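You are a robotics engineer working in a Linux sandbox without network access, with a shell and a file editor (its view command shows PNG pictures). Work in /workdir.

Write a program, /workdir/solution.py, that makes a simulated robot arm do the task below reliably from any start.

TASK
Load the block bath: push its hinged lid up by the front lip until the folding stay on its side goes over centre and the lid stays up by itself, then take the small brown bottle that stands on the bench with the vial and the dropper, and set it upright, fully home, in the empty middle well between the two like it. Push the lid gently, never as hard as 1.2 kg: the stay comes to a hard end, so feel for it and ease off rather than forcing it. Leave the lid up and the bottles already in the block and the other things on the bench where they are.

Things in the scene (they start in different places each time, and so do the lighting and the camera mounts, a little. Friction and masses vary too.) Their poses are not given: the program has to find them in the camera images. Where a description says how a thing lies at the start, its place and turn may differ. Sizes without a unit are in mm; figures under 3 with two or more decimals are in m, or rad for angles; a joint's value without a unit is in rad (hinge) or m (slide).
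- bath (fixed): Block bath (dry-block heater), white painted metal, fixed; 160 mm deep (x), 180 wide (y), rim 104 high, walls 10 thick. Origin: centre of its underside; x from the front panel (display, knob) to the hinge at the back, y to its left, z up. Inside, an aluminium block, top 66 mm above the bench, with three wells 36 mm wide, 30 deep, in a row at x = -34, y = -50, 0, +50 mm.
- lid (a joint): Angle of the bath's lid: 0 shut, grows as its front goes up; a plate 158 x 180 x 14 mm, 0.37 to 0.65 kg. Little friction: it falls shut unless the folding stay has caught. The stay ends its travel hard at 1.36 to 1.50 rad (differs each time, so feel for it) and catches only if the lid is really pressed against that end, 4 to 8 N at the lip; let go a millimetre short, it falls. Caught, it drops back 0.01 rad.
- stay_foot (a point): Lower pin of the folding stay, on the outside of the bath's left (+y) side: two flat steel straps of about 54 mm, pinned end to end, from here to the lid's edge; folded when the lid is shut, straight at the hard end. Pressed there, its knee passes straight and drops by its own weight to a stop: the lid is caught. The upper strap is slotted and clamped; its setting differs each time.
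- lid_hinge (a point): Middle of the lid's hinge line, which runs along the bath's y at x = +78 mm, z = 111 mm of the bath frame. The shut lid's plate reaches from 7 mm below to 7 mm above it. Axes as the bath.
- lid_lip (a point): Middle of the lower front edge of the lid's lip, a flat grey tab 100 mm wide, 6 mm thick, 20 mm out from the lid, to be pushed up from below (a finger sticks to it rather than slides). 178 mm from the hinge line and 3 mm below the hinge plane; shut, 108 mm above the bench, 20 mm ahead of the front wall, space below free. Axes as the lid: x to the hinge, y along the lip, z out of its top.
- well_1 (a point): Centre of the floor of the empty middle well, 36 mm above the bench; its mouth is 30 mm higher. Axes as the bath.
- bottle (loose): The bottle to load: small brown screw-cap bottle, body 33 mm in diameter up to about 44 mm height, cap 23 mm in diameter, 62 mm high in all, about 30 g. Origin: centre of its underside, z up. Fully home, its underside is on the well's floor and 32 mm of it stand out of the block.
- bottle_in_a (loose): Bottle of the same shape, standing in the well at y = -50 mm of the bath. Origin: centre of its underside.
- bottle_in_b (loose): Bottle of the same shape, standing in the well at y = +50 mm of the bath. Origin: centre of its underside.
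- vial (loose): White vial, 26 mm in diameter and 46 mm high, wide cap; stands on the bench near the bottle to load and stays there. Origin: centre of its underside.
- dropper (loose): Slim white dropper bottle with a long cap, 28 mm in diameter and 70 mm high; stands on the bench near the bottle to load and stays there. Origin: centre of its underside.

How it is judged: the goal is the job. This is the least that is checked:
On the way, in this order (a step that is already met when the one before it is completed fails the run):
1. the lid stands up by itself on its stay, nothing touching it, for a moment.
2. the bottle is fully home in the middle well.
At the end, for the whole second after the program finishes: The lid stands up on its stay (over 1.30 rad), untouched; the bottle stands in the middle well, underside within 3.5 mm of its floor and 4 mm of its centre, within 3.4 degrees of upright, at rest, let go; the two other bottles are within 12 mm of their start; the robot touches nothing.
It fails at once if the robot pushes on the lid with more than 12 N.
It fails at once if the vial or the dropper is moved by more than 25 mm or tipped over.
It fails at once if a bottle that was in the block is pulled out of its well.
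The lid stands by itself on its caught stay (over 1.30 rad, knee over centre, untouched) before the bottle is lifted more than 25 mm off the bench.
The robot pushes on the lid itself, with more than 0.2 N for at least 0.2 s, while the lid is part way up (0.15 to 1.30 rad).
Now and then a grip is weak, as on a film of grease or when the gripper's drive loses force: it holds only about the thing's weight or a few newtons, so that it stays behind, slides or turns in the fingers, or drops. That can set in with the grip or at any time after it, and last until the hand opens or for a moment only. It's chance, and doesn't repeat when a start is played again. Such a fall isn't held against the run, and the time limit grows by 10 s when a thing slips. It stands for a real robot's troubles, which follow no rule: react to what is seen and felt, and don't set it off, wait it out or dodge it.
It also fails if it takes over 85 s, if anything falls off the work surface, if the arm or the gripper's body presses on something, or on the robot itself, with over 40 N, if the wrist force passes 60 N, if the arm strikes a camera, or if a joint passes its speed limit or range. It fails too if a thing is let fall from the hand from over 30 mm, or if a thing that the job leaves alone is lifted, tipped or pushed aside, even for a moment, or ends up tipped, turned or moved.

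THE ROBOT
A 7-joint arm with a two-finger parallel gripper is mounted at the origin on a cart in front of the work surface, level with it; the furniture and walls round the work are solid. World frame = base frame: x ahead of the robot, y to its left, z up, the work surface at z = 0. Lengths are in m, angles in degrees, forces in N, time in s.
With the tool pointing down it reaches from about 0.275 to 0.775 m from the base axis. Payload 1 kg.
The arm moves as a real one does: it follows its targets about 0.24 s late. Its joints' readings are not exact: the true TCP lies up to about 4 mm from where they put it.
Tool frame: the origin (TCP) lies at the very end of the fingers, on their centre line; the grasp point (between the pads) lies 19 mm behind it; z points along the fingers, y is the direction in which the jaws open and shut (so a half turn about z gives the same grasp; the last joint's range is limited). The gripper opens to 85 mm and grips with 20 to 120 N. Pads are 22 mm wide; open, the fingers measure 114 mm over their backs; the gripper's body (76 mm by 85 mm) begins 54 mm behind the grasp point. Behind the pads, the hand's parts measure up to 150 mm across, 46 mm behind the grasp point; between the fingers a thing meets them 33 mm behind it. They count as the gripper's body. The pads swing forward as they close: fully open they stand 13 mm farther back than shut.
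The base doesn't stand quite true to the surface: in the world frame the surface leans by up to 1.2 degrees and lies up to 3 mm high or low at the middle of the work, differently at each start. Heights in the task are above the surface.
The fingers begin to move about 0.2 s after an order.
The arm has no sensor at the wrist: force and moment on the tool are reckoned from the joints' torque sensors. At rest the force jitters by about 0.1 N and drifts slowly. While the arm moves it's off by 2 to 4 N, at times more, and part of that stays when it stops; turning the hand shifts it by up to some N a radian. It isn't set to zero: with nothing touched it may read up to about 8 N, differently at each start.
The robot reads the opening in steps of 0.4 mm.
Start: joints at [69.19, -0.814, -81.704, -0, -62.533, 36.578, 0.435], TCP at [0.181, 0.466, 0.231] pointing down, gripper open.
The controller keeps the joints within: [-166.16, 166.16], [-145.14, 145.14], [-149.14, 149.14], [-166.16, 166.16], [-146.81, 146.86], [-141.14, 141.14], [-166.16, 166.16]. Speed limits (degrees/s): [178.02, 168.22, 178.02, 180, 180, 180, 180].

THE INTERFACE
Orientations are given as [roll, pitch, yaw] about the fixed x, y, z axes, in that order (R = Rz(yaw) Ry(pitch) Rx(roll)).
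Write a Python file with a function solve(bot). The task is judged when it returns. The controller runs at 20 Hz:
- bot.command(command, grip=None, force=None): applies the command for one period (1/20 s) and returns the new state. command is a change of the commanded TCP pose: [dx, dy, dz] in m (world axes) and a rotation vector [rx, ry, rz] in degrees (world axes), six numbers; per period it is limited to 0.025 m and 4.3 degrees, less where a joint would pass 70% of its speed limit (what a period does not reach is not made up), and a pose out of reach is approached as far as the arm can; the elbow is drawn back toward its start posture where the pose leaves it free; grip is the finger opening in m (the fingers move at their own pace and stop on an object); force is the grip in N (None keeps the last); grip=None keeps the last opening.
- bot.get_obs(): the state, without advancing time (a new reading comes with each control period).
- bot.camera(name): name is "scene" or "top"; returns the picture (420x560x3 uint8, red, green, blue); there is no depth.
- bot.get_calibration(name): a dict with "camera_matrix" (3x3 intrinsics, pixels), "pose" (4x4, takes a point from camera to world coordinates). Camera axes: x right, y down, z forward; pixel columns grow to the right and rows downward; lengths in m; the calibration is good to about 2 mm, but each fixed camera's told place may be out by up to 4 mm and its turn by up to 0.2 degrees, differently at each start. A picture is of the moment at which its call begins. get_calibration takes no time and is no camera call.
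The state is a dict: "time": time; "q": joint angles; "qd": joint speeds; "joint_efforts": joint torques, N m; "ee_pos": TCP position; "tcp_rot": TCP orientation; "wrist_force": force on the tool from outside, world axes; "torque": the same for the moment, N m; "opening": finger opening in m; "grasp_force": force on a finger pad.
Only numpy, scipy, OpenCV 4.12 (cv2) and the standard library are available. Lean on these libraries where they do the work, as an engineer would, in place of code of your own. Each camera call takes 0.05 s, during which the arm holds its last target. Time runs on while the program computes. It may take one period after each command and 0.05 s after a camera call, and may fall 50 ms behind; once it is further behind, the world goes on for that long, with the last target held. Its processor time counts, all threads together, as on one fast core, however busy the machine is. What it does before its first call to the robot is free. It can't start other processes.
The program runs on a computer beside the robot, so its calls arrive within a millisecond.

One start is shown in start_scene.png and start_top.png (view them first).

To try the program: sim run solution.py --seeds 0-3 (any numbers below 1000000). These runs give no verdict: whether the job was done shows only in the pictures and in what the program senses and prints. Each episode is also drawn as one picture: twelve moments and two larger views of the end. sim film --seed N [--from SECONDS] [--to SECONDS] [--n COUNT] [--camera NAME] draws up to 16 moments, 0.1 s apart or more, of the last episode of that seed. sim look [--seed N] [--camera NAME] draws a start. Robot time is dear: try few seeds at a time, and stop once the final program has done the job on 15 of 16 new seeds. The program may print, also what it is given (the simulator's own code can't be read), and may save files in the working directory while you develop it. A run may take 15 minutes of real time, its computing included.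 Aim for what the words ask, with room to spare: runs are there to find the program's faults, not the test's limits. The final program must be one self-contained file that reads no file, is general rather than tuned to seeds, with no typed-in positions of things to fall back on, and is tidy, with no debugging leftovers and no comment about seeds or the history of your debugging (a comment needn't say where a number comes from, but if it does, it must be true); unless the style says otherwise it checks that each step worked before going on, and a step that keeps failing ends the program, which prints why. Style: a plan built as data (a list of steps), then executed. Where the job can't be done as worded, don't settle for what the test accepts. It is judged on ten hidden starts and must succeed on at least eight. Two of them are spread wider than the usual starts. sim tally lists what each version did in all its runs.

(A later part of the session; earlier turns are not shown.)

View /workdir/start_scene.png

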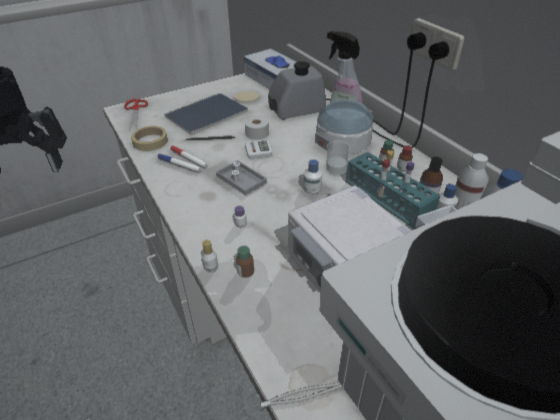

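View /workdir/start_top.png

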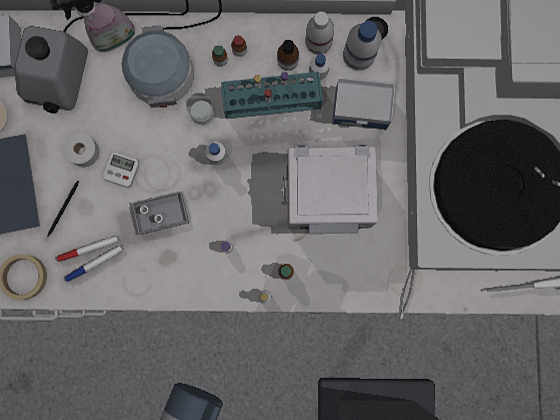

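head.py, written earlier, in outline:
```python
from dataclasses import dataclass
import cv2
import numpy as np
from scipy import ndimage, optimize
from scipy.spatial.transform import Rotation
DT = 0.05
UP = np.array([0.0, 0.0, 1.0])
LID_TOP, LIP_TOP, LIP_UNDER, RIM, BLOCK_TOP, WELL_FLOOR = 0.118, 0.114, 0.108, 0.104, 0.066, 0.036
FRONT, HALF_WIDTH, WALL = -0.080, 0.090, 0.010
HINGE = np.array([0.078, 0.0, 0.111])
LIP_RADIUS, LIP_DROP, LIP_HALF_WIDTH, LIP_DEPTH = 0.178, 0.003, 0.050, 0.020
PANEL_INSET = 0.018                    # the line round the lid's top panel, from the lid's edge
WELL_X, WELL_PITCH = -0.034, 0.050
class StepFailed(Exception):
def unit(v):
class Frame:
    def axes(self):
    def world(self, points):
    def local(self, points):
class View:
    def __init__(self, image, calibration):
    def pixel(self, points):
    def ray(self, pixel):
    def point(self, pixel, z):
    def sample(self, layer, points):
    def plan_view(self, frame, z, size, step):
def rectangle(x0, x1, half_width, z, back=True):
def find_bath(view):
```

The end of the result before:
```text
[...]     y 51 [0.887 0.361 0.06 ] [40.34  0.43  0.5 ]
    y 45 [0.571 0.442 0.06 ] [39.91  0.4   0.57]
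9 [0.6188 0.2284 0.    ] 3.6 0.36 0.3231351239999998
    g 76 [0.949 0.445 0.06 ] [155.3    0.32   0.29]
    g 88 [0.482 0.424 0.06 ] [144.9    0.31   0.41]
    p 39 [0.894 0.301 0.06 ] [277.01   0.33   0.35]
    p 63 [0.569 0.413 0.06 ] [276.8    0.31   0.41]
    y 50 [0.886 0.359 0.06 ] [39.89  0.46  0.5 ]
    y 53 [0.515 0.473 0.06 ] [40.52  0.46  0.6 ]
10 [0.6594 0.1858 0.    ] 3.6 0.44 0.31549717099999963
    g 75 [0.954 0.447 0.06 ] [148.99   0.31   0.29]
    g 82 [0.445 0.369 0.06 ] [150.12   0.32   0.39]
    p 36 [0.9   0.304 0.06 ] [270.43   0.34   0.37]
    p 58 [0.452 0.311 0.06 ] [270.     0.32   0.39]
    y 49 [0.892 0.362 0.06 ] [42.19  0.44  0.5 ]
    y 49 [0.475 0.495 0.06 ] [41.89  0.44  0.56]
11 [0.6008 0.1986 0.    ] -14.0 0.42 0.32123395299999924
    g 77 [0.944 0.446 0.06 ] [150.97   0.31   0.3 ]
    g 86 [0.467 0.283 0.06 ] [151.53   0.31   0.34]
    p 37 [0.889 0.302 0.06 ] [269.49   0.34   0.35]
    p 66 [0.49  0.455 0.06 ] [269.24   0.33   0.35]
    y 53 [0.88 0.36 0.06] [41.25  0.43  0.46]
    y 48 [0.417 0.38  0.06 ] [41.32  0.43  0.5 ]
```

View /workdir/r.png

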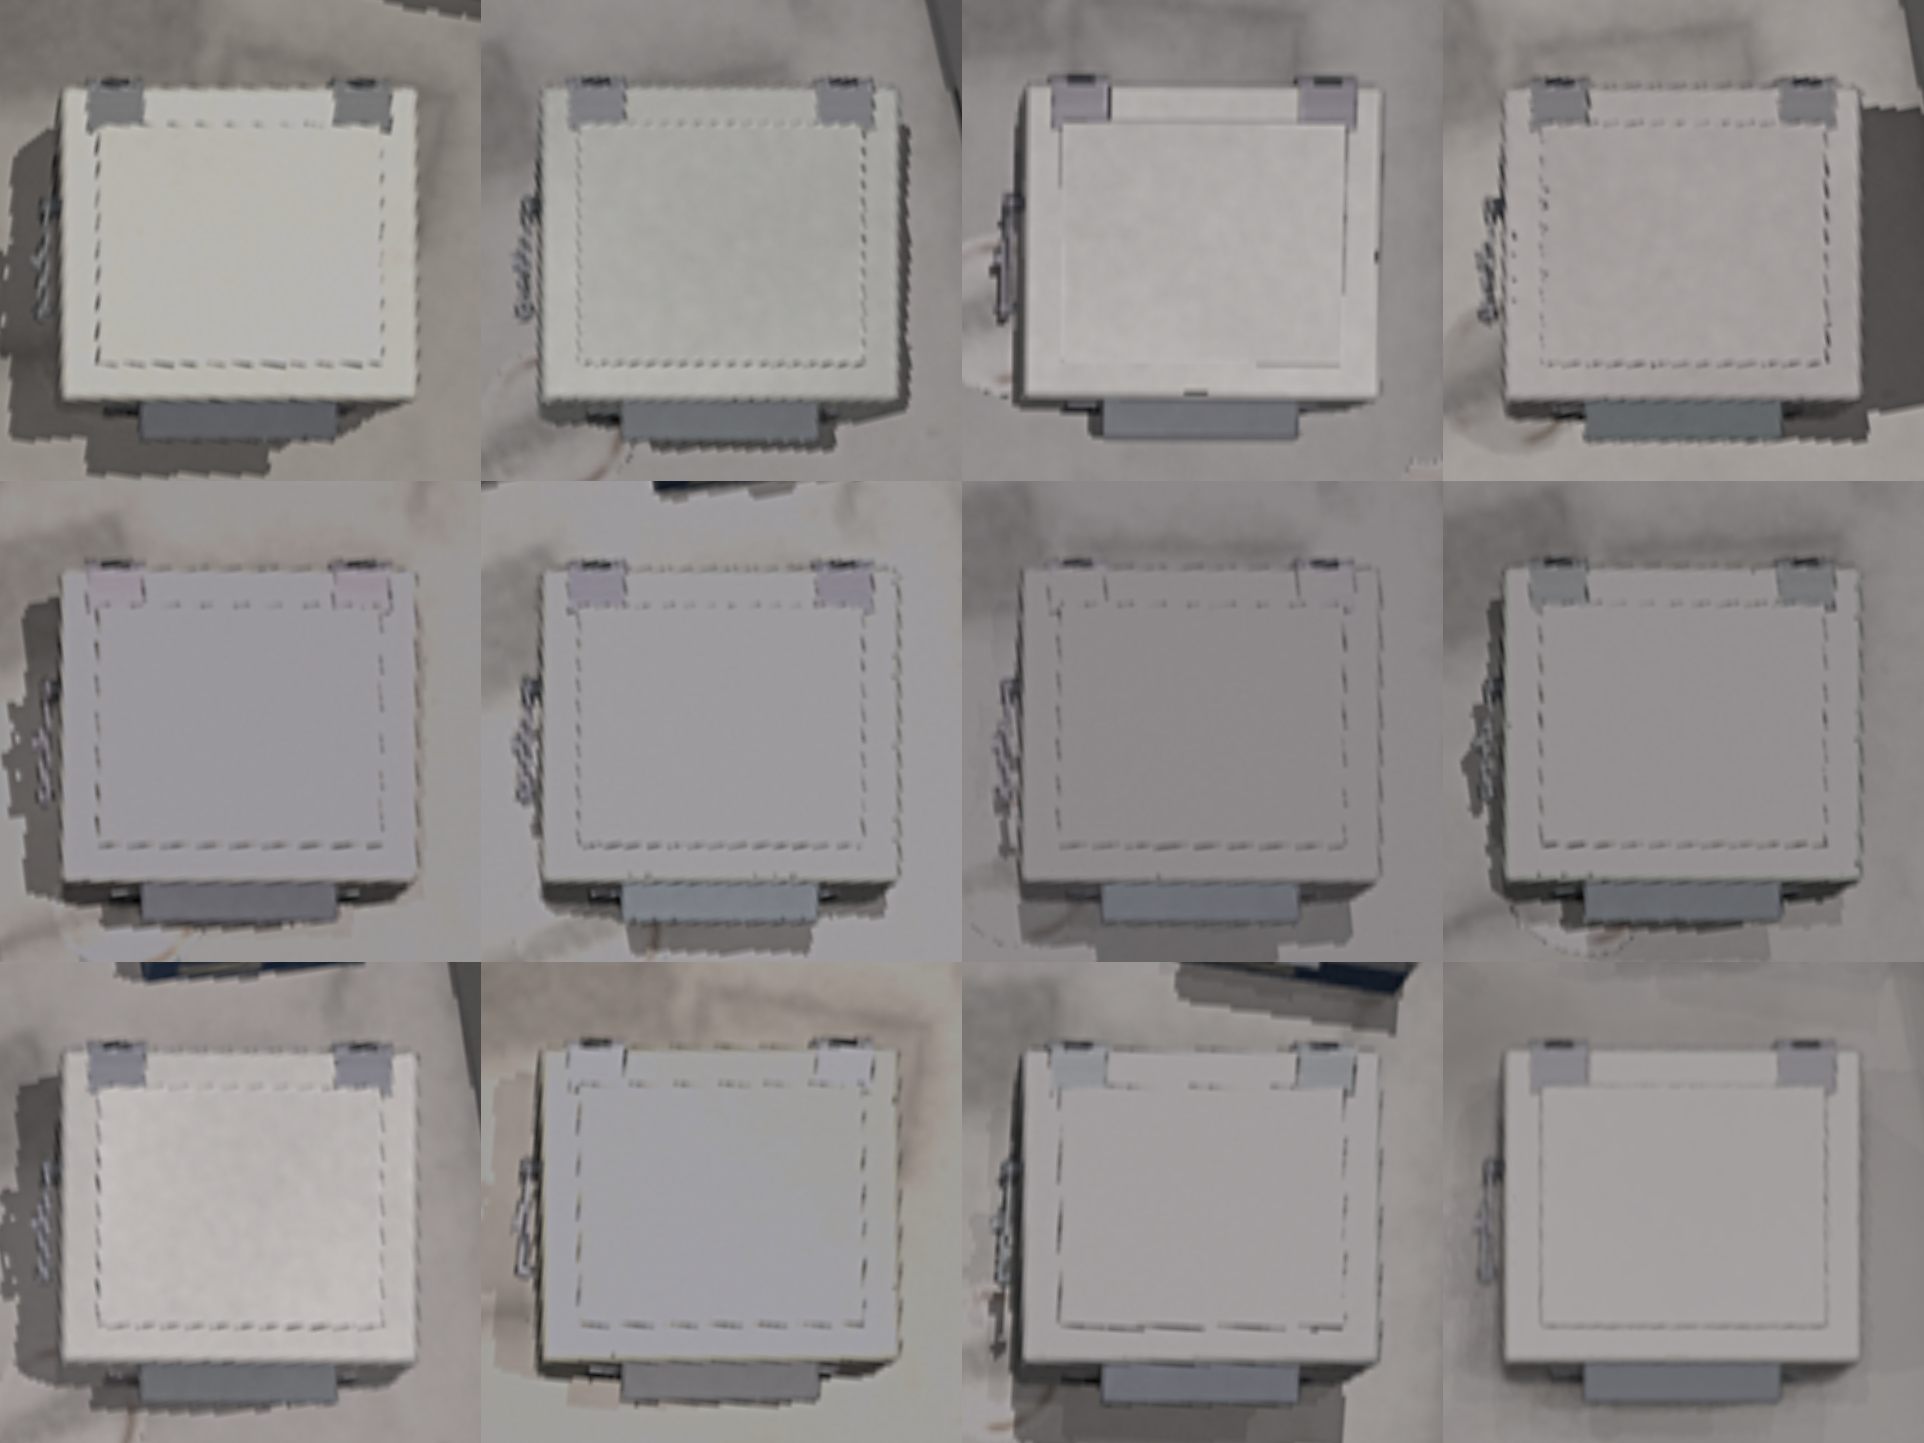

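```bash
cd /workdir; cat > ex1b.py <<'E'
import pickle
class Arm:
    def __init__(s,bot):
        s.bot=bot;s.o=bot.get_obs();s.p=s.o['ee_pos'].copy();s.R=Rotation.from_euler('xyz',s.o['tcp_rot'],degrees=True);s.log=[];s.tag='';s.ims=[]
    def tick(s,p=None,R=None,**k):
        p=s.p if p is None else p;R=s.R if R is None else R
        s.o=s.bot.command([*(p-s.p),*(R*s.R.inv()).as_rotvec(degrees=True)],**k);s.p=np.array(p);s.R=R
        s.log.append(dict(s.o,cmd=s.p,tag=s.tag))
    def wait(s,t,**k):
        for _ in range(round(t/DT)): s.tick(**k)
    def move(s,p,R=None,v=.2,w=50):
        R=s.R if R is None else R;p0,R0=s.p,s.R;rv=(R*R0.inv()).as_rotvec()
        n=int(max(np.linalg.norm(p-p0)/v,np.degrees(np.linalg.norm(rv))/w,.2)*1.57/DT)+1
        for i in range(1,n+1):
            u=.5-.5*np.cos(np.pi*i/n);s.tick(p0+u*(p-p0),Rotation.from_rotvec(rv*u)*R0)
    def snap(s,t): s.ims.append((t,s.o,s.bot.camera('top'),s.bot.camera('scene')))
def solve(bot):
    a=Arm(bot)
    try: run(bot,a)
    finally: pickle.dump((a.log,a.ims,a.bath.origin,a.bath.yaw,bot.get_calibration('top'),bot.get_calibration('scene')),open('d/ex.pkl','wb'))
def run(bot,a):
    v=View(np.mean([bot.camera('top') for _ in range(3)],0),bot.get_calibration('top'));b,q=find_bath(v);a.bath=b
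    P=np.radians(35)
    R=Rotation.from_euler('z',b.yaw)*Rotation.from_euler('y',-(np.pi/2-P))*Rotation.from_euler('x',np.pi)
    top=R.apply([.011,0,0])
    a.tick(grip=0,force=40);a.tag='go'
    a.move(b.world([-.14,0,.16])-top,R);a.move(b.world([-.115,0,.094])-top);a.wait(.6);a.snap('pre')
    a.tag='wall';X=b.axes[:,0];F=[]
    for i in range(200):
        a.tick(a.p+X*.008*DT);F.append(a.o['wrist_force']@X)
        if i>25 and np.median(F[-20:-5])-F[-1]>5:break
    a.tag='hold';a.wait(1);a.snap('wall')
    c=b.local(a.o['ee_pos']+top);print('wall',c)
    b2=Frame(b.origin+X*(c[0]-FRONT),b.yaw)
    def arc(t,r=.167): return b2.world(HINGE+[-r*np.cos(t)-.003*np.sin(t),0,r*np.sin(t)-.003*np.cos(t)])-top
    a.tag='back';a.move(arc(-.09));a.wait(.5)
    a.tag='lift';t=-.09
    while t<.05: t+=.06*DT;a.tick(arc(t))
    a.tag='arc'
    while t<1.25: t+=.3*DT;a.tick(arc(t))
    a.tag='rest';a.wait(1);a.snap('1.25');a.tag='creep';F=[]
    while t<1.56:
        t+=.018*DT;a.tick(arc(t));F.append(a.o['wrist_force']@b.axes@[np.sin(t),0,np.cos(t)])
        if len(F)>30 and np.median(F[-25:-5])-F[-1]>2.5:break
    base=np.median(F[-25:-5]);print('end',t,base)
    a.tag='hold';a.wait(1);a.snap('end');a.tag='press'
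    for i in range(25):
        f=base-a.o['wrist_force']@b.axes@[np.sin(t),0,np.cos(t)];print(i,round(f,2))
        if f>8:break
        t+=.0002/.167;a.tick(arc(t));a.wait(.5)
    a.snap('pressed');a.tag='ease'
    for i in range(40): t-=.05*DT;a.tick(arc(t))
    a.wait(.5);a.snap('eased');a.tag='away'
    a.move(a.p-X*.08);R2=Rotation.from_euler('z',b.yaw)*Rotation.from_euler('x',np.pi)
    a.move(np.array([.35,.45,.25]),R2);a.wait(.5);a.snap('open')
    a.move(b.world([-.034,0,.2]));a.move(b.world([-.034,0,.15]));a.wait(.5);a.snap('over')
E
cat head.py ex1b.py > ex1.py; sim run ex1.py --seeds 0; ls pics
```

```text
seed 0: ran (45.05 s, 0.3 s of it while the program computed)
  peaks (forces smoothed over 0.04 s; joint_speed as a share of its limit): {'wrist_N': 42.5, 'joint_speed': 0.28}
  printed:
    wall [-0.08103546  0.00045643  0.09437667]
    end 1.4273999999999798 1.872257367895635
    0 5.11
    1 5.41
    2 6.06
    3 6.26
    4 6.81
    5 7.5
    6 8.31
seed 0 drawn, picture: /workdir/pics/film_13_0.png
1 run
film_13_0.png
look_1.png
```

View /workdir/pics/film_13_0.png

```bash
cd /workdir; python3 -c "import matplotlib" ; cat > pl.py <<'E'
import pickle,numpy as np,cv2,sys
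from head import *
log,ims,o,yaw,ct,cs=pickle.load(open('d/ex.pkl','rb'));b=Frame(o,yaw)
np.set_printoptions(precision=2,suppress=True,linewidth=200)
for i,l in enumerate(log):
    if i%6==0 or (l['tag'] in('wall','creep') and log[i+12]['tag']!=l['tag']): print(f"{l['time']:.2f}",l['tag'],b.local(l['ee_pos'])*1e3,(l['cmd']-l['ee_pos'])@b.axes*1e3,l['wrist_force']@b.axes,l['q'].round() if i%24==0 else '')
cv2.imwrite('r.png',np.vstack([np.hstack([cv2.resize(i[2][90:330,200:440,::-1],None,fx=2,fy=2) for i in ims[s:s+4]]) for s in(0,4)]+[np.hstack([cv2.resize(i[3][60:300,180:420,::-1],None,fx=2,fy=2) for i in ims[s:s+4]]) for s in (0,4)]))
E
python3 pl.py
```

View /workdir/r.png

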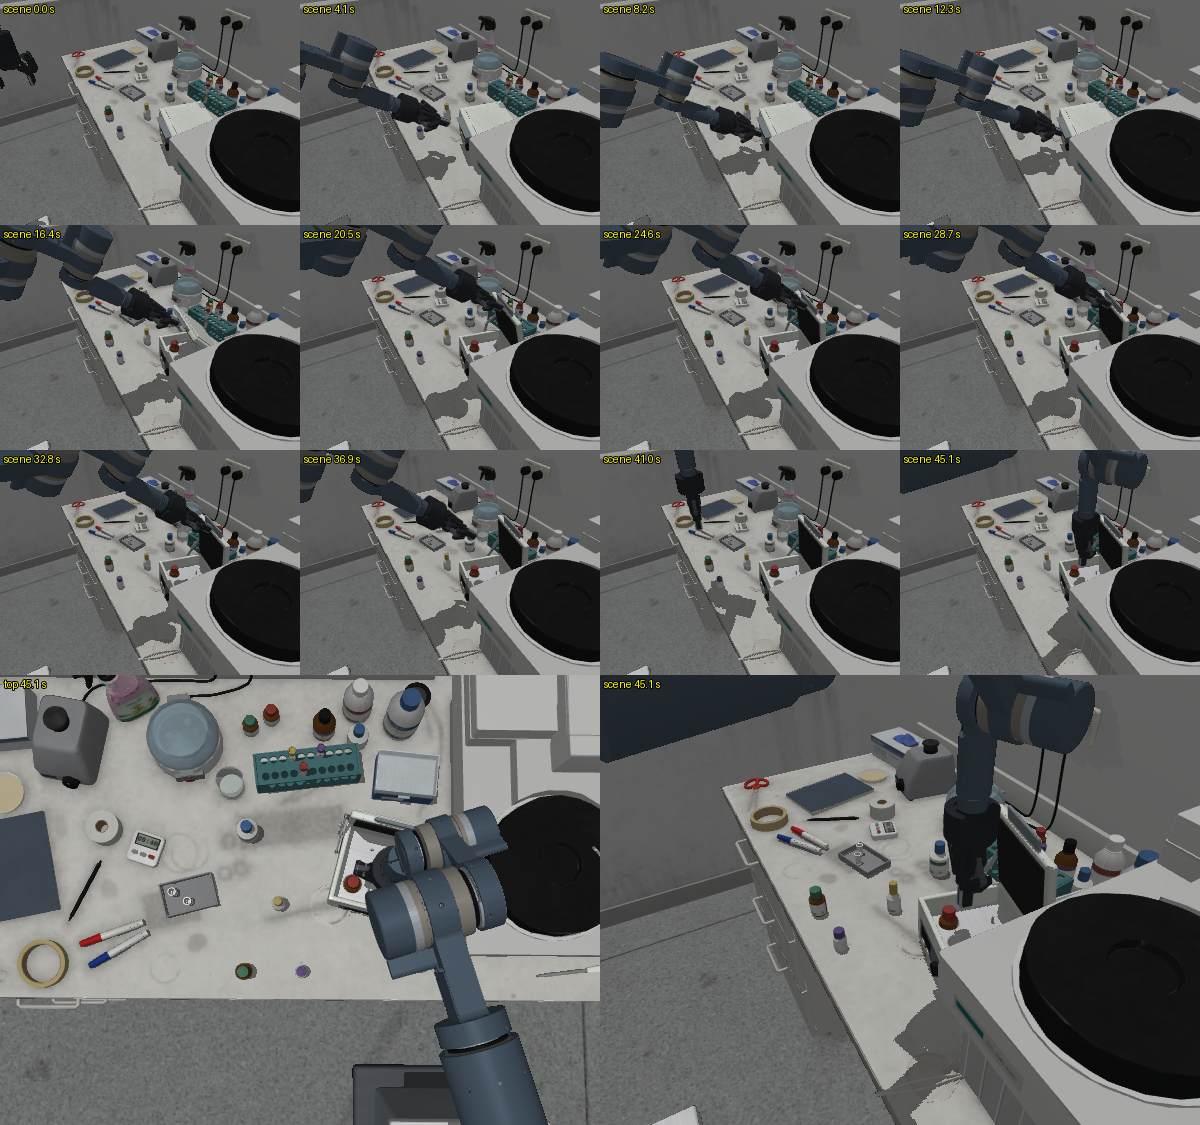

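```text
0.50  [-515.29  163.74  230.73] [ 0.   -0.02 -0.04] [ 1.9   3.05 -4.45] [ 69.  -1. -82.   0. -63.  37.   0.]
0.80 go [-515.03  164.8   232.46] [ 7.45 -4.5  -3.43] [ 1.43  3.83 -4.87] 
1.10 go [-502.51  159.04  229.07] [17.39 -8.7  -4.89] [ 1.36  4.05 -4.64] 
1.40 go [-476.48  147.15  223.19] [ 26.72 -12.51  -6.65] [ 0.39  5.69 -5.57] 
1.70 go [-438.96  130.5   215.11] [ 34.49 -15.95  -8.36] [ 0.37  4.   -4.7 ] [ 68. -13. -96.  -9. -64.  25.  15.]
2.00 go [-392.27  109.67  204.94] [ 39.23 -17.95  -9.3 ] [ 1.75  5.08 -5.57] 
2.30 go [-339.32   84.82  193.25] [ 39.58 -16.74  -9.12] [ 0.45  4.62 -3.22] 
2.60 go [-286.41   59.98  181.54] [ 37.38 -14.4   -8.36] [ 3.8   2.74 -3.43] 
2.90 go [-238.19   39.75  174.21] [ 33.03 -13.63 -10.5 ] [ 3.94  1.92 -2.13] [  67.  -27. -125.  -43.  -62.    9.   69.]
3.20 go [-197.03   22.41  166.09] [ 25.26 -11.11  -9.6 ] [ 3.39  0.4  -2.12] 
3.50 go [-167.12    9.95  159.67] [15.45 -7.58 -7.53] [ 0.8   1.73 -0.67] 
3.80 go [-150.68    2.57  155.65] [ 4.8  -2.57 -5.79] [ 2.67 -0.01 -2.01] 
4.10 go [-141.82    0.75  142.43] [ 11.24  -0.75 -32.98] [ 2.55  0.68 -0.26] [  62.  -15. -130.  -61.  -55.   10.  104.]
4.40 go [-126.79   -1.03  102.42] [  5.48   1.03 -17.43] [ 2.78 -0.73 -3.13] 
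4.70 go [-121.97   -0.14   87.77] [ 0.67  0.14 -2.78] [ 2.89 -0.5  -0.21] 
5.10 wall [-121.83    0.49   84.81] [ 0.92 -0.49  0.18] [ 2.98 -0.83 -0.75] 
5.40 wall [-120.73   -0.66   83.96] [2.22 0.66 1.03] [ 2.74 -0.36 -1.34] [  58.   -6. -131.  -67.  -51.    7.  112.]
5.70 wall [-117.96    0.25   85.38] [ 1.85 -0.25 -0.39] [ 2.72 -1.24 -2.36] 
6.00 wall [-115.53    0.28   85.53] [ 1.82 -0.28 -0.54] [ 3.02 -0.47 -2.17] 
6.30 wall [-113.07    0.15   85.64] [ 1.76 -0.15 -0.66] [ 3.04  0.11 -2.82] 
6.60 wall [-110.58   -0.19   85.76] [ 1.67  0.19 -0.77] [ 3.08  0.15 -2.09] [  57.   -5. -129.  -68.  -51.    6.  112.]
6.90 wall [-108.08   -0.57   85.87] [ 1.57  0.57 -0.88] [ 2.16  1.02 -1.93] 
7.20 wall [-105.86    0.12   85.66] [ 1.75 -0.12 -0.67] [ 1.89  1.37 -2.14] 
7.50 wall [-103.5     0.26   85.61] [ 1.79 -0.26 -0.62] [ 3.12  0.66 -2.46] 
7.80 wall [-101.1     0.31   85.6 ] [ 1.79 -0.31 -0.61] [ 3.66  1.87 -2.88] [  56.   -4. -129.  -68.  -50.    6.  112.]
8.10 wall [-98.71   0.31  85.6 ] [ 1.8  -0.31 -0.61] [ 4.16  2.07 -2.35] 
8.40 wall [-96.3    0.31  85.61] [ 1.79 -0.31 -0.62] [ 3.2   1.02 -1.45] 
8.70 wall [-93.9    0.31  85.6 ] [ 1.8  -0.31 -0.61] [ 3.19  0.86 -1.35] 
8.90 wall [-92.31   0.31  85.59] [ 1.8  -0.31 -0.6 ] [ 3.23  0.98 -1.6 ] 
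8.95 wall [-91.91   0.31  85.61] [ 1.8  -0.31 -0.62] [ 2.98  0.61 -1.39] 
9.00 wall [-91.51   0.33  85.6 ] [ 1.8  -0.33 -0.62] [ 3.03  0.39 -1.18] [  54.   -3. -128.  -69.  -50.    5.  111.]
9.05 wall [-91.11   0.31  85.6 ] [ 1.8  -0.31 -0.61] [ 2.69  0.01 -1.61] 
9.10 wall [-90.71   0.32  85.61] [ 1.8  -0.32 -0.62] [ 2.63 -0.03 -1.6 ] 
9.15 wall [-90.3    0.31  85.6 ] [ 1.79 -0.31 -0.62] [ 2.74  0.14 -1.44] 
9.20 wall [-89.91   0.32  85.6 ] [ 1.8  -0.32 -0.61] [ 2.83 -0.11 -1.08] 
9.25 wall [-89.51   0.32  85.6 ] [ 1.8  -0.32 -0.61] [ 2.62 -0.12 -0.91] 
9.30 wall [-89.11   0.3   85.58] [ 1.8  -0.3  -0.59] [ 2.81 -0.06 -0.71] 
9.35 wall [-88.71   0.31  85.6 ] [ 1.8  -0.31 -0.61] [ 3.17  0.24 -0.87] 
9.40 wall [-88.31   0.32  85.6 ] [ 1.8  -0.32 -0.61] [ 2.97  0.17 -1.16] 
9.45 wall [-87.96   0.33  85.54] [ 1.85 -0.33 -0.55] [-2.45 -0.57  0.51] 
9.60 hold [-87.52   0.41  85.42] [ 1.41 -0.41 -0.43] [-24.11  -4.35   9.99] 
9.90 hold [-87.37   0.44  85.38] [ 1.26 -0.44 -0.39] [-34.05  -6.8   14.51] 
10.20 hold [-87.35   0.45  85.37] [ 1.24 -0.45 -0.38] [-35.25  -7.24  15.19] [  54.   -2. -127.  -69.  -49.    5.  111.]
10.60 back [-87.34   0.46  85.36] [ 0.77 -0.46 -0.42] [-35.48  -7.28  15.48] 
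10.90 back [-88.06   1.1   85.52] [-7.34 -1.1  -1.52] [ 1.51 -2.29 -1.39] 
11.20 back [-93.46   1.8   84.66] [-1.94 -1.8  -0.67] [ 4.18 -0.5  -2.99] 
11.50 lift [-95.01   0.83  84.83] [-0.49 -0.83  0.16] [ 3.59 -0.47 -3.37] [  55.   -3. -128.  -69.  -50.    5.  111.]
11.80 lift [-95.53   0.29  86.33] [-0.25 -0.29  1.65] [ 4.3  -0.03 -3.46] 
12.10 lift [-96.    -0.26  88.66] [-0.01  0.26  2.32] [ 4.71 -0.23 -4.04] 
12.40 lift [-96.44  -0.87  90.97] [0.26 0.87 3.02] [ 3.52  0.32 -3.69] 
12.70 lift [-96.68  -0.9   93.77] [0.38 0.9  3.21] [ 4.06 -0.5  -6.75] [  55.   -5. -128.  -67.  -51.    5.  110.]
13.00 lift [-96.42  -0.76  97.66] [0.06 0.76 2.33] [ 1.88 -2.98 -5.94] 
13.30 lift [-96.27   0.06 101.28] [-0.1  -0.06  1.71] [ 2.32 -4.04 -6.  ] 
13.60 lift [-96.24   0.37 104.41] [-0.09 -0.37  1.6 ] [ 2.1  -3.   -5.33] 
13.90 arc [-96.25   0.55 107.81] [ 0.38 -0.55  7.2 ] [ 3.   -1.05 -5.55] [  55.   -6. -127.  -66.  -52.    5.  107.]
14.20 arc [-95.75   1.29 119.7 ] [ 1.73 -1.29 10.23] [ 2.74 -1.41 -5.42] 
14.50 arc [-93.9    1.94 134.07] [ 3.06 -1.94 10.54] [ 1.77 -0.71 -4.52] 
14.80 arc [-89.94   1.59 148.64] [ 3.58 -1.59 10.32] [ 0.26  1.73 -5.32] 
15.10 arc [-84.89   0.62 162.78] [ 4.29 -0.62 10.06] [ 1.33  2.33 -4.43] [  53.  -11. -124.  -62.  -54.    5.   98.]
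15.40 arc [-78.83   0.1  176.38] [ 5.21 -0.1   9.77] [ 2.4   0.55 -5.83] 
15.70 arc [-71.62  -0.18 189.5 ] [6.14 0.18 9.27] [ 4.52  2.53 -5.46] 
16.00 arc [-63.27  -0.97 202.01] [7.05 0.97 8.6 ] [ 1.31  2.63 -5.04] 
16.30 arc [-53.65  -0.65 215.04] [7.7  0.65 6.53] [ 2.2  -0.68 -5.1 ] [  49.  -12. -118.  -58.  -53.    6.   88.]
16.60 arc [-43.14   0.35 226.36] [ 8.41 -0.35  5.22] [ 0.66  0.09 -2.92] 
16.90 arc [-31.88   0.71 234.56] [ 9.23 -0.71  5.96] [ 1.61 -0.13 -2.53] 
17.20 arc [-19.66   0.64 243.01] [ 9.83 -0.64  5.34] [ 0.69  0.51 -2.05] 
17.50 arc [ -6.7    0.57 250.48] [10.35 -0.57  4.51] [ 1.33 -2.65 -3.24] [  43.   -9. -110.  -55.  -51.    6.   80.]
17.80 rest [  6.88   0.44 256.72] [ 8.43 -0.44  2.85] [-0.32  1.05 -3.15] 
18.10 rest [ 14.24   0.19 259.59] [ 1.06 -0.19 -0.02] [ 2.08  1.26 -2.1 ] 
18.40 rest [ 15.08   0.19 259.94] [ 0.23 -0.19 -0.36] [ 2.48  0.48 -3.24] 
18.70 rest [ 15.33   0.23 260.03] [-0.02 -0.23 -0.45] [ 2.5   0.22 -3.17] [  40.   -7. -107.  -54.  -49.    6.   77.]
19.10 creep [ 15.61   0.26 260.14] [ 0.4  -0.26 -0.31] [ 2.85 -0.17 -3.24] 
19.40 creep [ 16.15   0.23 260.42] [ 0.72 -0.23 -0.3 ] [ 2.4  -0.21 -3.86] 
19.70 creep [ 17.2    0.26 261.18] [ 0.53 -0.26 -0.77] [ 2.58  0.28 -1.61] 
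20.00 creep [ 17.98   0.37 261.17] [ 0.6  -0.37 -0.47] [ 2.44  0.55 -1.06] [  40.   -7. -107.  -54.  -48.    7.   77.]
20.30 creep [ 18.84   0.38 261.41] [ 0.6  -0.38 -0.44] [ 2.32  0.76 -1.  ] 
20.60 creep [ 19.7    0.37 261.67] [ 0.6  -0.37 -0.42] [ 3.11  0.74 -1.17] 
20.90 creep [ 20.55   0.38 261.94] [ 0.6  -0.38 -0.43] [ 2.83  0.78 -1.23] 
21.20 creep [ 21.42   0.35 262.2 ] [ 0.6  -0.35 -0.42] [ 2.57  0.97 -0.89] [  39.   -6. -106.  -54.  -48.    7.   76.]
21.50 creep [ 22.27   0.36 262.45] [ 0.61 -0.36 -0.41] [ 2.46  1.65 -0.95] 
21.80 creep [ 23.14   0.35 262.72] [ 0.61 -0.35 -0.42] [ 2.76  2.12 -1.4 ] 
22.10 creep [ 24.     0.34 262.95] [ 0.62 -0.34 -0.41] [ 2.39  1.98 -1.06] 
22.40 creep [ 24.87   0.35 263.21] [ 0.62 -0.35 -0.42] [ 2.25  2.42 -1.24] [  39.   -6. -106.  -54.  -47.    7.   76.]
22.70 creep [ 25.74   0.32 263.45] [ 0.62 -0.32 -0.41] [ 2.71  2.13 -1.86] 
23.00 creep [ 26.6    0.34 263.68] [ 0.62 -0.34 -0.41] [ 2.82  2.04 -1.31] 
23.30 creep [ 27.47   0.33 263.93] [ 0.62 -0.33 -0.43] [ 2.48  2.07 -1.58] 
23.60 creep [ 28.35   0.3  264.15] [ 0.62 -0.3  -0.42] [ 2.8   1.75 -1.79] [  39.   -6. -106.  -54.  -47.    7.   76.]
23.90 creep [ 29.22   0.33 264.39] [ 0.62 -0.33 -0.43] [ 2.54  1.35 -2.02] 
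24.20 creep [ 30.1   0.3 264.6] [ 0.62 -0.3  -0.43] [ 3.06  1.19 -2.4 ] 
24.50 creep [ 30.97   0.31 264.81] [ 0.63 -0.31 -0.43] [ 2.92  0.76 -2.24] 
24.80 creep [ 31.85   0.3  265.03] [ 0.62 -0.3  -0.43] [ 2.21  1.52 -1.9 ] [  38.   -5. -105.  -54.  -47.    7.   75.]
25.10 creep [ 32.73   0.31 265.25] [ 0.62 -0.31 -0.46] [ 2.24  1.   -2.29] 
25.40 creep [ 33.6    0.3  265.43] [ 0.62 -0.3  -0.43] [ 2.58  0.92 -2.41] 
25.70 creep [ 34.49   0.32 265.65] [ 0.62 -0.32 -0.46] [ 2.46  0.68 -1.72] 
26.00 creep [ 35.37   0.32 265.85] [ 0.62 -0.32 -0.47] [ 2.48  0.74 -1.04] [  38.   -5. -105.  -53.  -46.    7.   75.]
26.30 creep [ 36.25   0.31 266.02] [ 0.62 -0.31 -0.46] [ 2.49  0.36 -1.68] 
26.60 creep [ 37.14   0.31 266.2 ] [ 0.62 -0.31 -0.46] [ 2.05 -0.45 -1.6 ] 
26.90 creep [ 38.02   0.32 266.4 ] [ 0.63 -0.32 -0.48] [ 2.13 -0.99 -1.74] 
27.20 creep [ 38.9    0.29 266.57] [ 0.62 -0.29 -0.48] [ 2.35 -0.42 -1.95] [  37.   -4. -104.  -53.  -46.    7.   75.]
27.50 creep [ 39.8    0.28 266.76] [ 0.62 -0.28 -0.5 ] [ 2.81 -0.03 -1.94] 
27.80 creep [ 40.68   0.26 266.93] [ 0.62 -0.26 -0.52] [ 2.27 -0.39 -1.84] 
28.10 creep [ 41.57   0.22 267.08] [ 0.62 -0.22 -0.5 ] [ 2.18 -0.25 -1.53] 
28.15 creep [ 41.72   0.21 267.1 ] [ 0.62 -0.21 -0.5 ] [ 2.15 -0.17 -1.78] 
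28.20 creep [ 41.86   0.19 267.12] [ 0.62 -0.19 -0.49] [ 2.07 -0.3  -1.95] 
28.25 creep [ 42.02   0.16 267.15] [ 0.61 -0.16 -0.5 ] [ 2.21 -0.39 -1.94] 
28.30 creep [ 42.15   0.16 267.15] [ 0.63 -0.16 -0.48] [ 1.14 -0.26 -1.42] 
28.35 creep [ 42.27   0.18 267.17] [ 0.66 -0.18 -0.47] [ 1.18 -0.46 -1.3 ] 
28.40 creep [ 42.4    0.17 267.19] [ 0.68 -0.17 -0.47] [ 0.98 -0.36 -1.15] [  37.   -4. -104.  -53.  -46.    7.   74.]
28.45 creep [ 42.54   0.19 267.22] [ 0.69 -0.19 -0.47] [ 0.57 -0.33 -1.26] 
28.50 creep [ 42.68   0.18 267.22] [ 0.7  -0.18 -0.45] [ 0.33 -0.55 -1.03] 
28.55 creep [ 42.8    0.19 267.24] [ 0.72 -0.19 -0.44] [-0.08 -0.77 -0.97] 
28.60 creep [ 42.95   0.19 267.28] [ 0.73 -0.19 -0.46] [-0.42 -0.56 -0.96] 
28.65 creep [ 43.08   0.19 267.28] [ 0.74 -0.19 -0.43] [-0.57 -0.43 -0.68] 
28.70 hold [ 43.21   0.2  267.3 ] [ 0.61 -0.2  -0.45] [-1.27 -0.31 -0.61] 
29.00 hold [ 43.65   0.21 267.36] [ 0.17 -0.21 -0.51] [-3.02 -0.32 -0.1 ] 
29.30 hold [ 43.69   0.22 267.35] [ 0.13 -0.22 -0.5 ] [-3.21 -0.42 -0.16] 
29.60 hold [ 43.7    0.21 267.36] [ 0.12 -0.21 -0.51] [-3.26 -0.48 -0.12] [  37.   -4. -103.  -53.  -46.    7.   74.]
30.00 press [ 43.76   0.23 267.38] [ 0.26 -0.23 -0.5 ] [-3.53 -0.15 -0.4 ] 
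30.30 press [ 43.8    0.23 267.4 ] [ 0.22 -0.23 -0.52] [-3.51 -0.15 -0.48] 
30.60 press [ 44.03   0.22 267.43] [ 0.18 -0.22 -0.52] [-4.13 -0.64  0.25] 
30.90 press [ 44.06   0.22 267.41] [ 0.35 -0.22 -0.47] [-4.34 -0.52  0.27] [  37.   -4. -103.  -53.  -46.    7.   74.]
31.20 press [ 44.15   0.21 267.39] [ 0.27 -0.21 -0.45] [-4.51 -0.52  0.69] 
31.50 press [ 44.18   0.22 267.42] [ 0.43 -0.22 -0.45] [-4.56 -0.44  0.69] 
31.80 press [ 44.34   0.25 267.44] [ 0.28 -0.25 -0.47] [-5.21 -0.94  1.06] 
32.10 press [ 44.38   0.24 267.46] [ 0.42 -0.24 -0.46] [-5.17 -0.63  1.04] [  37.   -4. -103.  -53.  -46.    7.   74.]
32.40 press [ 44.5    0.26 267.46] [ 0.31 -0.26 -0.45] [-5.78 -0.76  1.25] 
32.70 press [ 44.6    0.25 267.47] [ 0.41 -0.25 -0.43] [-6.04 -0.86  1.37] 
33.00 press [ 44.7    0.24 267.47] [ 0.31 -0.24 -0.44] [-6.68 -0.93  1.72] 
33.40 ease [ 44.7    0.26 267.49] [-1.76 -0.26 -0.79] [-6.67 -0.86  1.67] [  37.   -4. -103.  -53.  -46.    7.   74.]
33.70 ease [ 44.65   0.3  267.48] [-4.17 -0.3  -1.22] [-6.15 -1.95  1.88] 
34.00 ease [ 42.64   0.89 266.23] [-4.62 -0.89 -0.43] [ 2.26 -1.93  2.09] 
34.30 ease [ 37.85   0.34 265.34] [-2.28 -0.34 -0.05] [ 4.95 -0.02 -0.27] 
34.60 ease [ 35.08   0.37 265.73] [-1.96 -0.37 -0.98] [ 5.73 -0.32 -0.09] [  38.   -5. -105.  -53.  -46.    7.   75.]
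34.90 ease [ 32.61   0.34 265.21] [-1.93 -0.34 -1.05] [ 5.71 -0.34  0.26] 
35.20 ease [ 30.2    0.39 264.64] [-1.54 -0.39 -0.99] [ 5.59  0.08 -0.77] 
35.50 ease [ 28.93   0.45 264.36] [-0.27 -0.45 -0.71] [ 5.7  -0.55 -0.78] 
35.90 away [ 28.31   0.4  264.29] [-9.72 -0.4  -0.64] [ 5.71 -0.77 -0.44] [  39.   -6. -106.  -54.  -47.    7.   76.]
36.20 away [  2.99   0.45 264.  ] [-37.05  -0.45  -0.35] [ 6.75  0.79 -0.82] 
36.50 away [-39.54   1.66 264.69] [-12.73  -1.07  -1.08] [ 3.37  0.8  -2.52] 
36.80 away [-53.64   1.11 262.05] [-12.37   8.28   0.92] [ 4.27 -0.3  -0.6 ] 
37.10 away [-72.23  13.63 266.24] [-22.5   14.15  -4.59] [ 5.31 -0.78 -1.15] [  50.  -15. -110.  -50.  -54.   12.   78.]
37.40 away [-103.18   33.39  264.47] [-32.02  20.3   -4.68] [ 6.33 -0.81 -1.27] 
37.70 away [-144.81   60.28  262.48] [-38.08  23.95  -4.89] [ 4.43 -1.08 -1.94] 
38.00 away [-192.77   91.25  260.2 ] [-39.67  24.71  -4.89] [ 5.08 -0.13 -3.23] 
38.30 away [-241.58  122.68  257.97] [-36.7   22.63  -4.77] [ 7.77  0.1  -4.52] [ 53.  -1. -83. -18. -57.  33.  66.]
38.60 away [-287.12  151.08  255.9 ] [-28.16  17.93  -4.41] [ 5.47 -1.15 -5.61] 
38.90 away [-322.78  172.24  254.17] [-16.5   12.14  -3.79] [ 7.5  -0.05 -5.02] 
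39.20 away [-341.01  185.33  251.07] [-6.59  4.38 -1.07] [ 4.93  1.4  -5.43] 
39.50 away [-346.67  189.25  250.69] [-0.93  0.45 -0.69] [ 5.57  0.46 -5.01] [ 53.  11. -68.  -0. -57.  44.  67.]
39.90 away [-347.35  190.22  250.74] [ 0.64 -1.06 -0.88] [ 5.6   1.11 -4.42] 
40.20 away [-343.21  188.41  250.73] [ 9.63 -7.18 -2.96] [ 4.23  1.66 -5.05] 
40.50 away [-326.34  177.93  245.6 ] [ 20.33 -13.38  -2.23] [ 2.78  1.71 -4.27] 
40.80 away [-296.1   159.41  242.43] [ 29.32 -18.6   -5.32] [ 3.06  2.52 -5.47] [ 47.  10. -70.  -0. -57.  43.  61.]
41.10 away [-255.69  133.99  237.8 ] [ 35.84 -21.57  -8.17] [ 4.61  0.89 -5.29] 
41.40 away [-209.71  103.72  230.21] [ 39.72 -21.46  -8.53] [ 4.59  0.89 -4.56] 
41.70 away [-160.42   74.36  220.99] [ 38.19 -20.99  -6.92] [ 3.47  1.8  -4.61] 
42.00 away [-113.44   47.73  213.82] [ 32.03 -19.05  -6.26] [ 5.35 -0.2  -4.6 ] [ 26.  16. -67.  -0. -54.  43.  40.]
42.30 away [-74.97  25.47 207.01] [ 23.31 -14.78  -4.19] [ 4.63 -0.89 -5.79] 
42.60 away [-48.52   9.44 202.9 ] [12.53 -8.23 -2.58] [ 5.07 -0.33 -4.38] 
42.90 away [-36.41   2.07 200.42] [  2.41  -2.07 -15.86] [ 5.52  1.67 -4.27] 
43.20 away [-33.83   1.09 172.12] [ -0.17  -1.09 -22.12] [ 5.26  1.41 -4.93] [ 18.  23. -63.  -0. -50.  43.  32.]
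43.50 away [-33.97   0.48 153.38] [-0.03 -0.48 -3.38] [ 4.34  1.49 -4.61] 
Traceback (most recent call last):
  File "<string>", line 1, in <module>
    import matplotlib
ModuleNotFoundError: No module named 'matplotlib'
```

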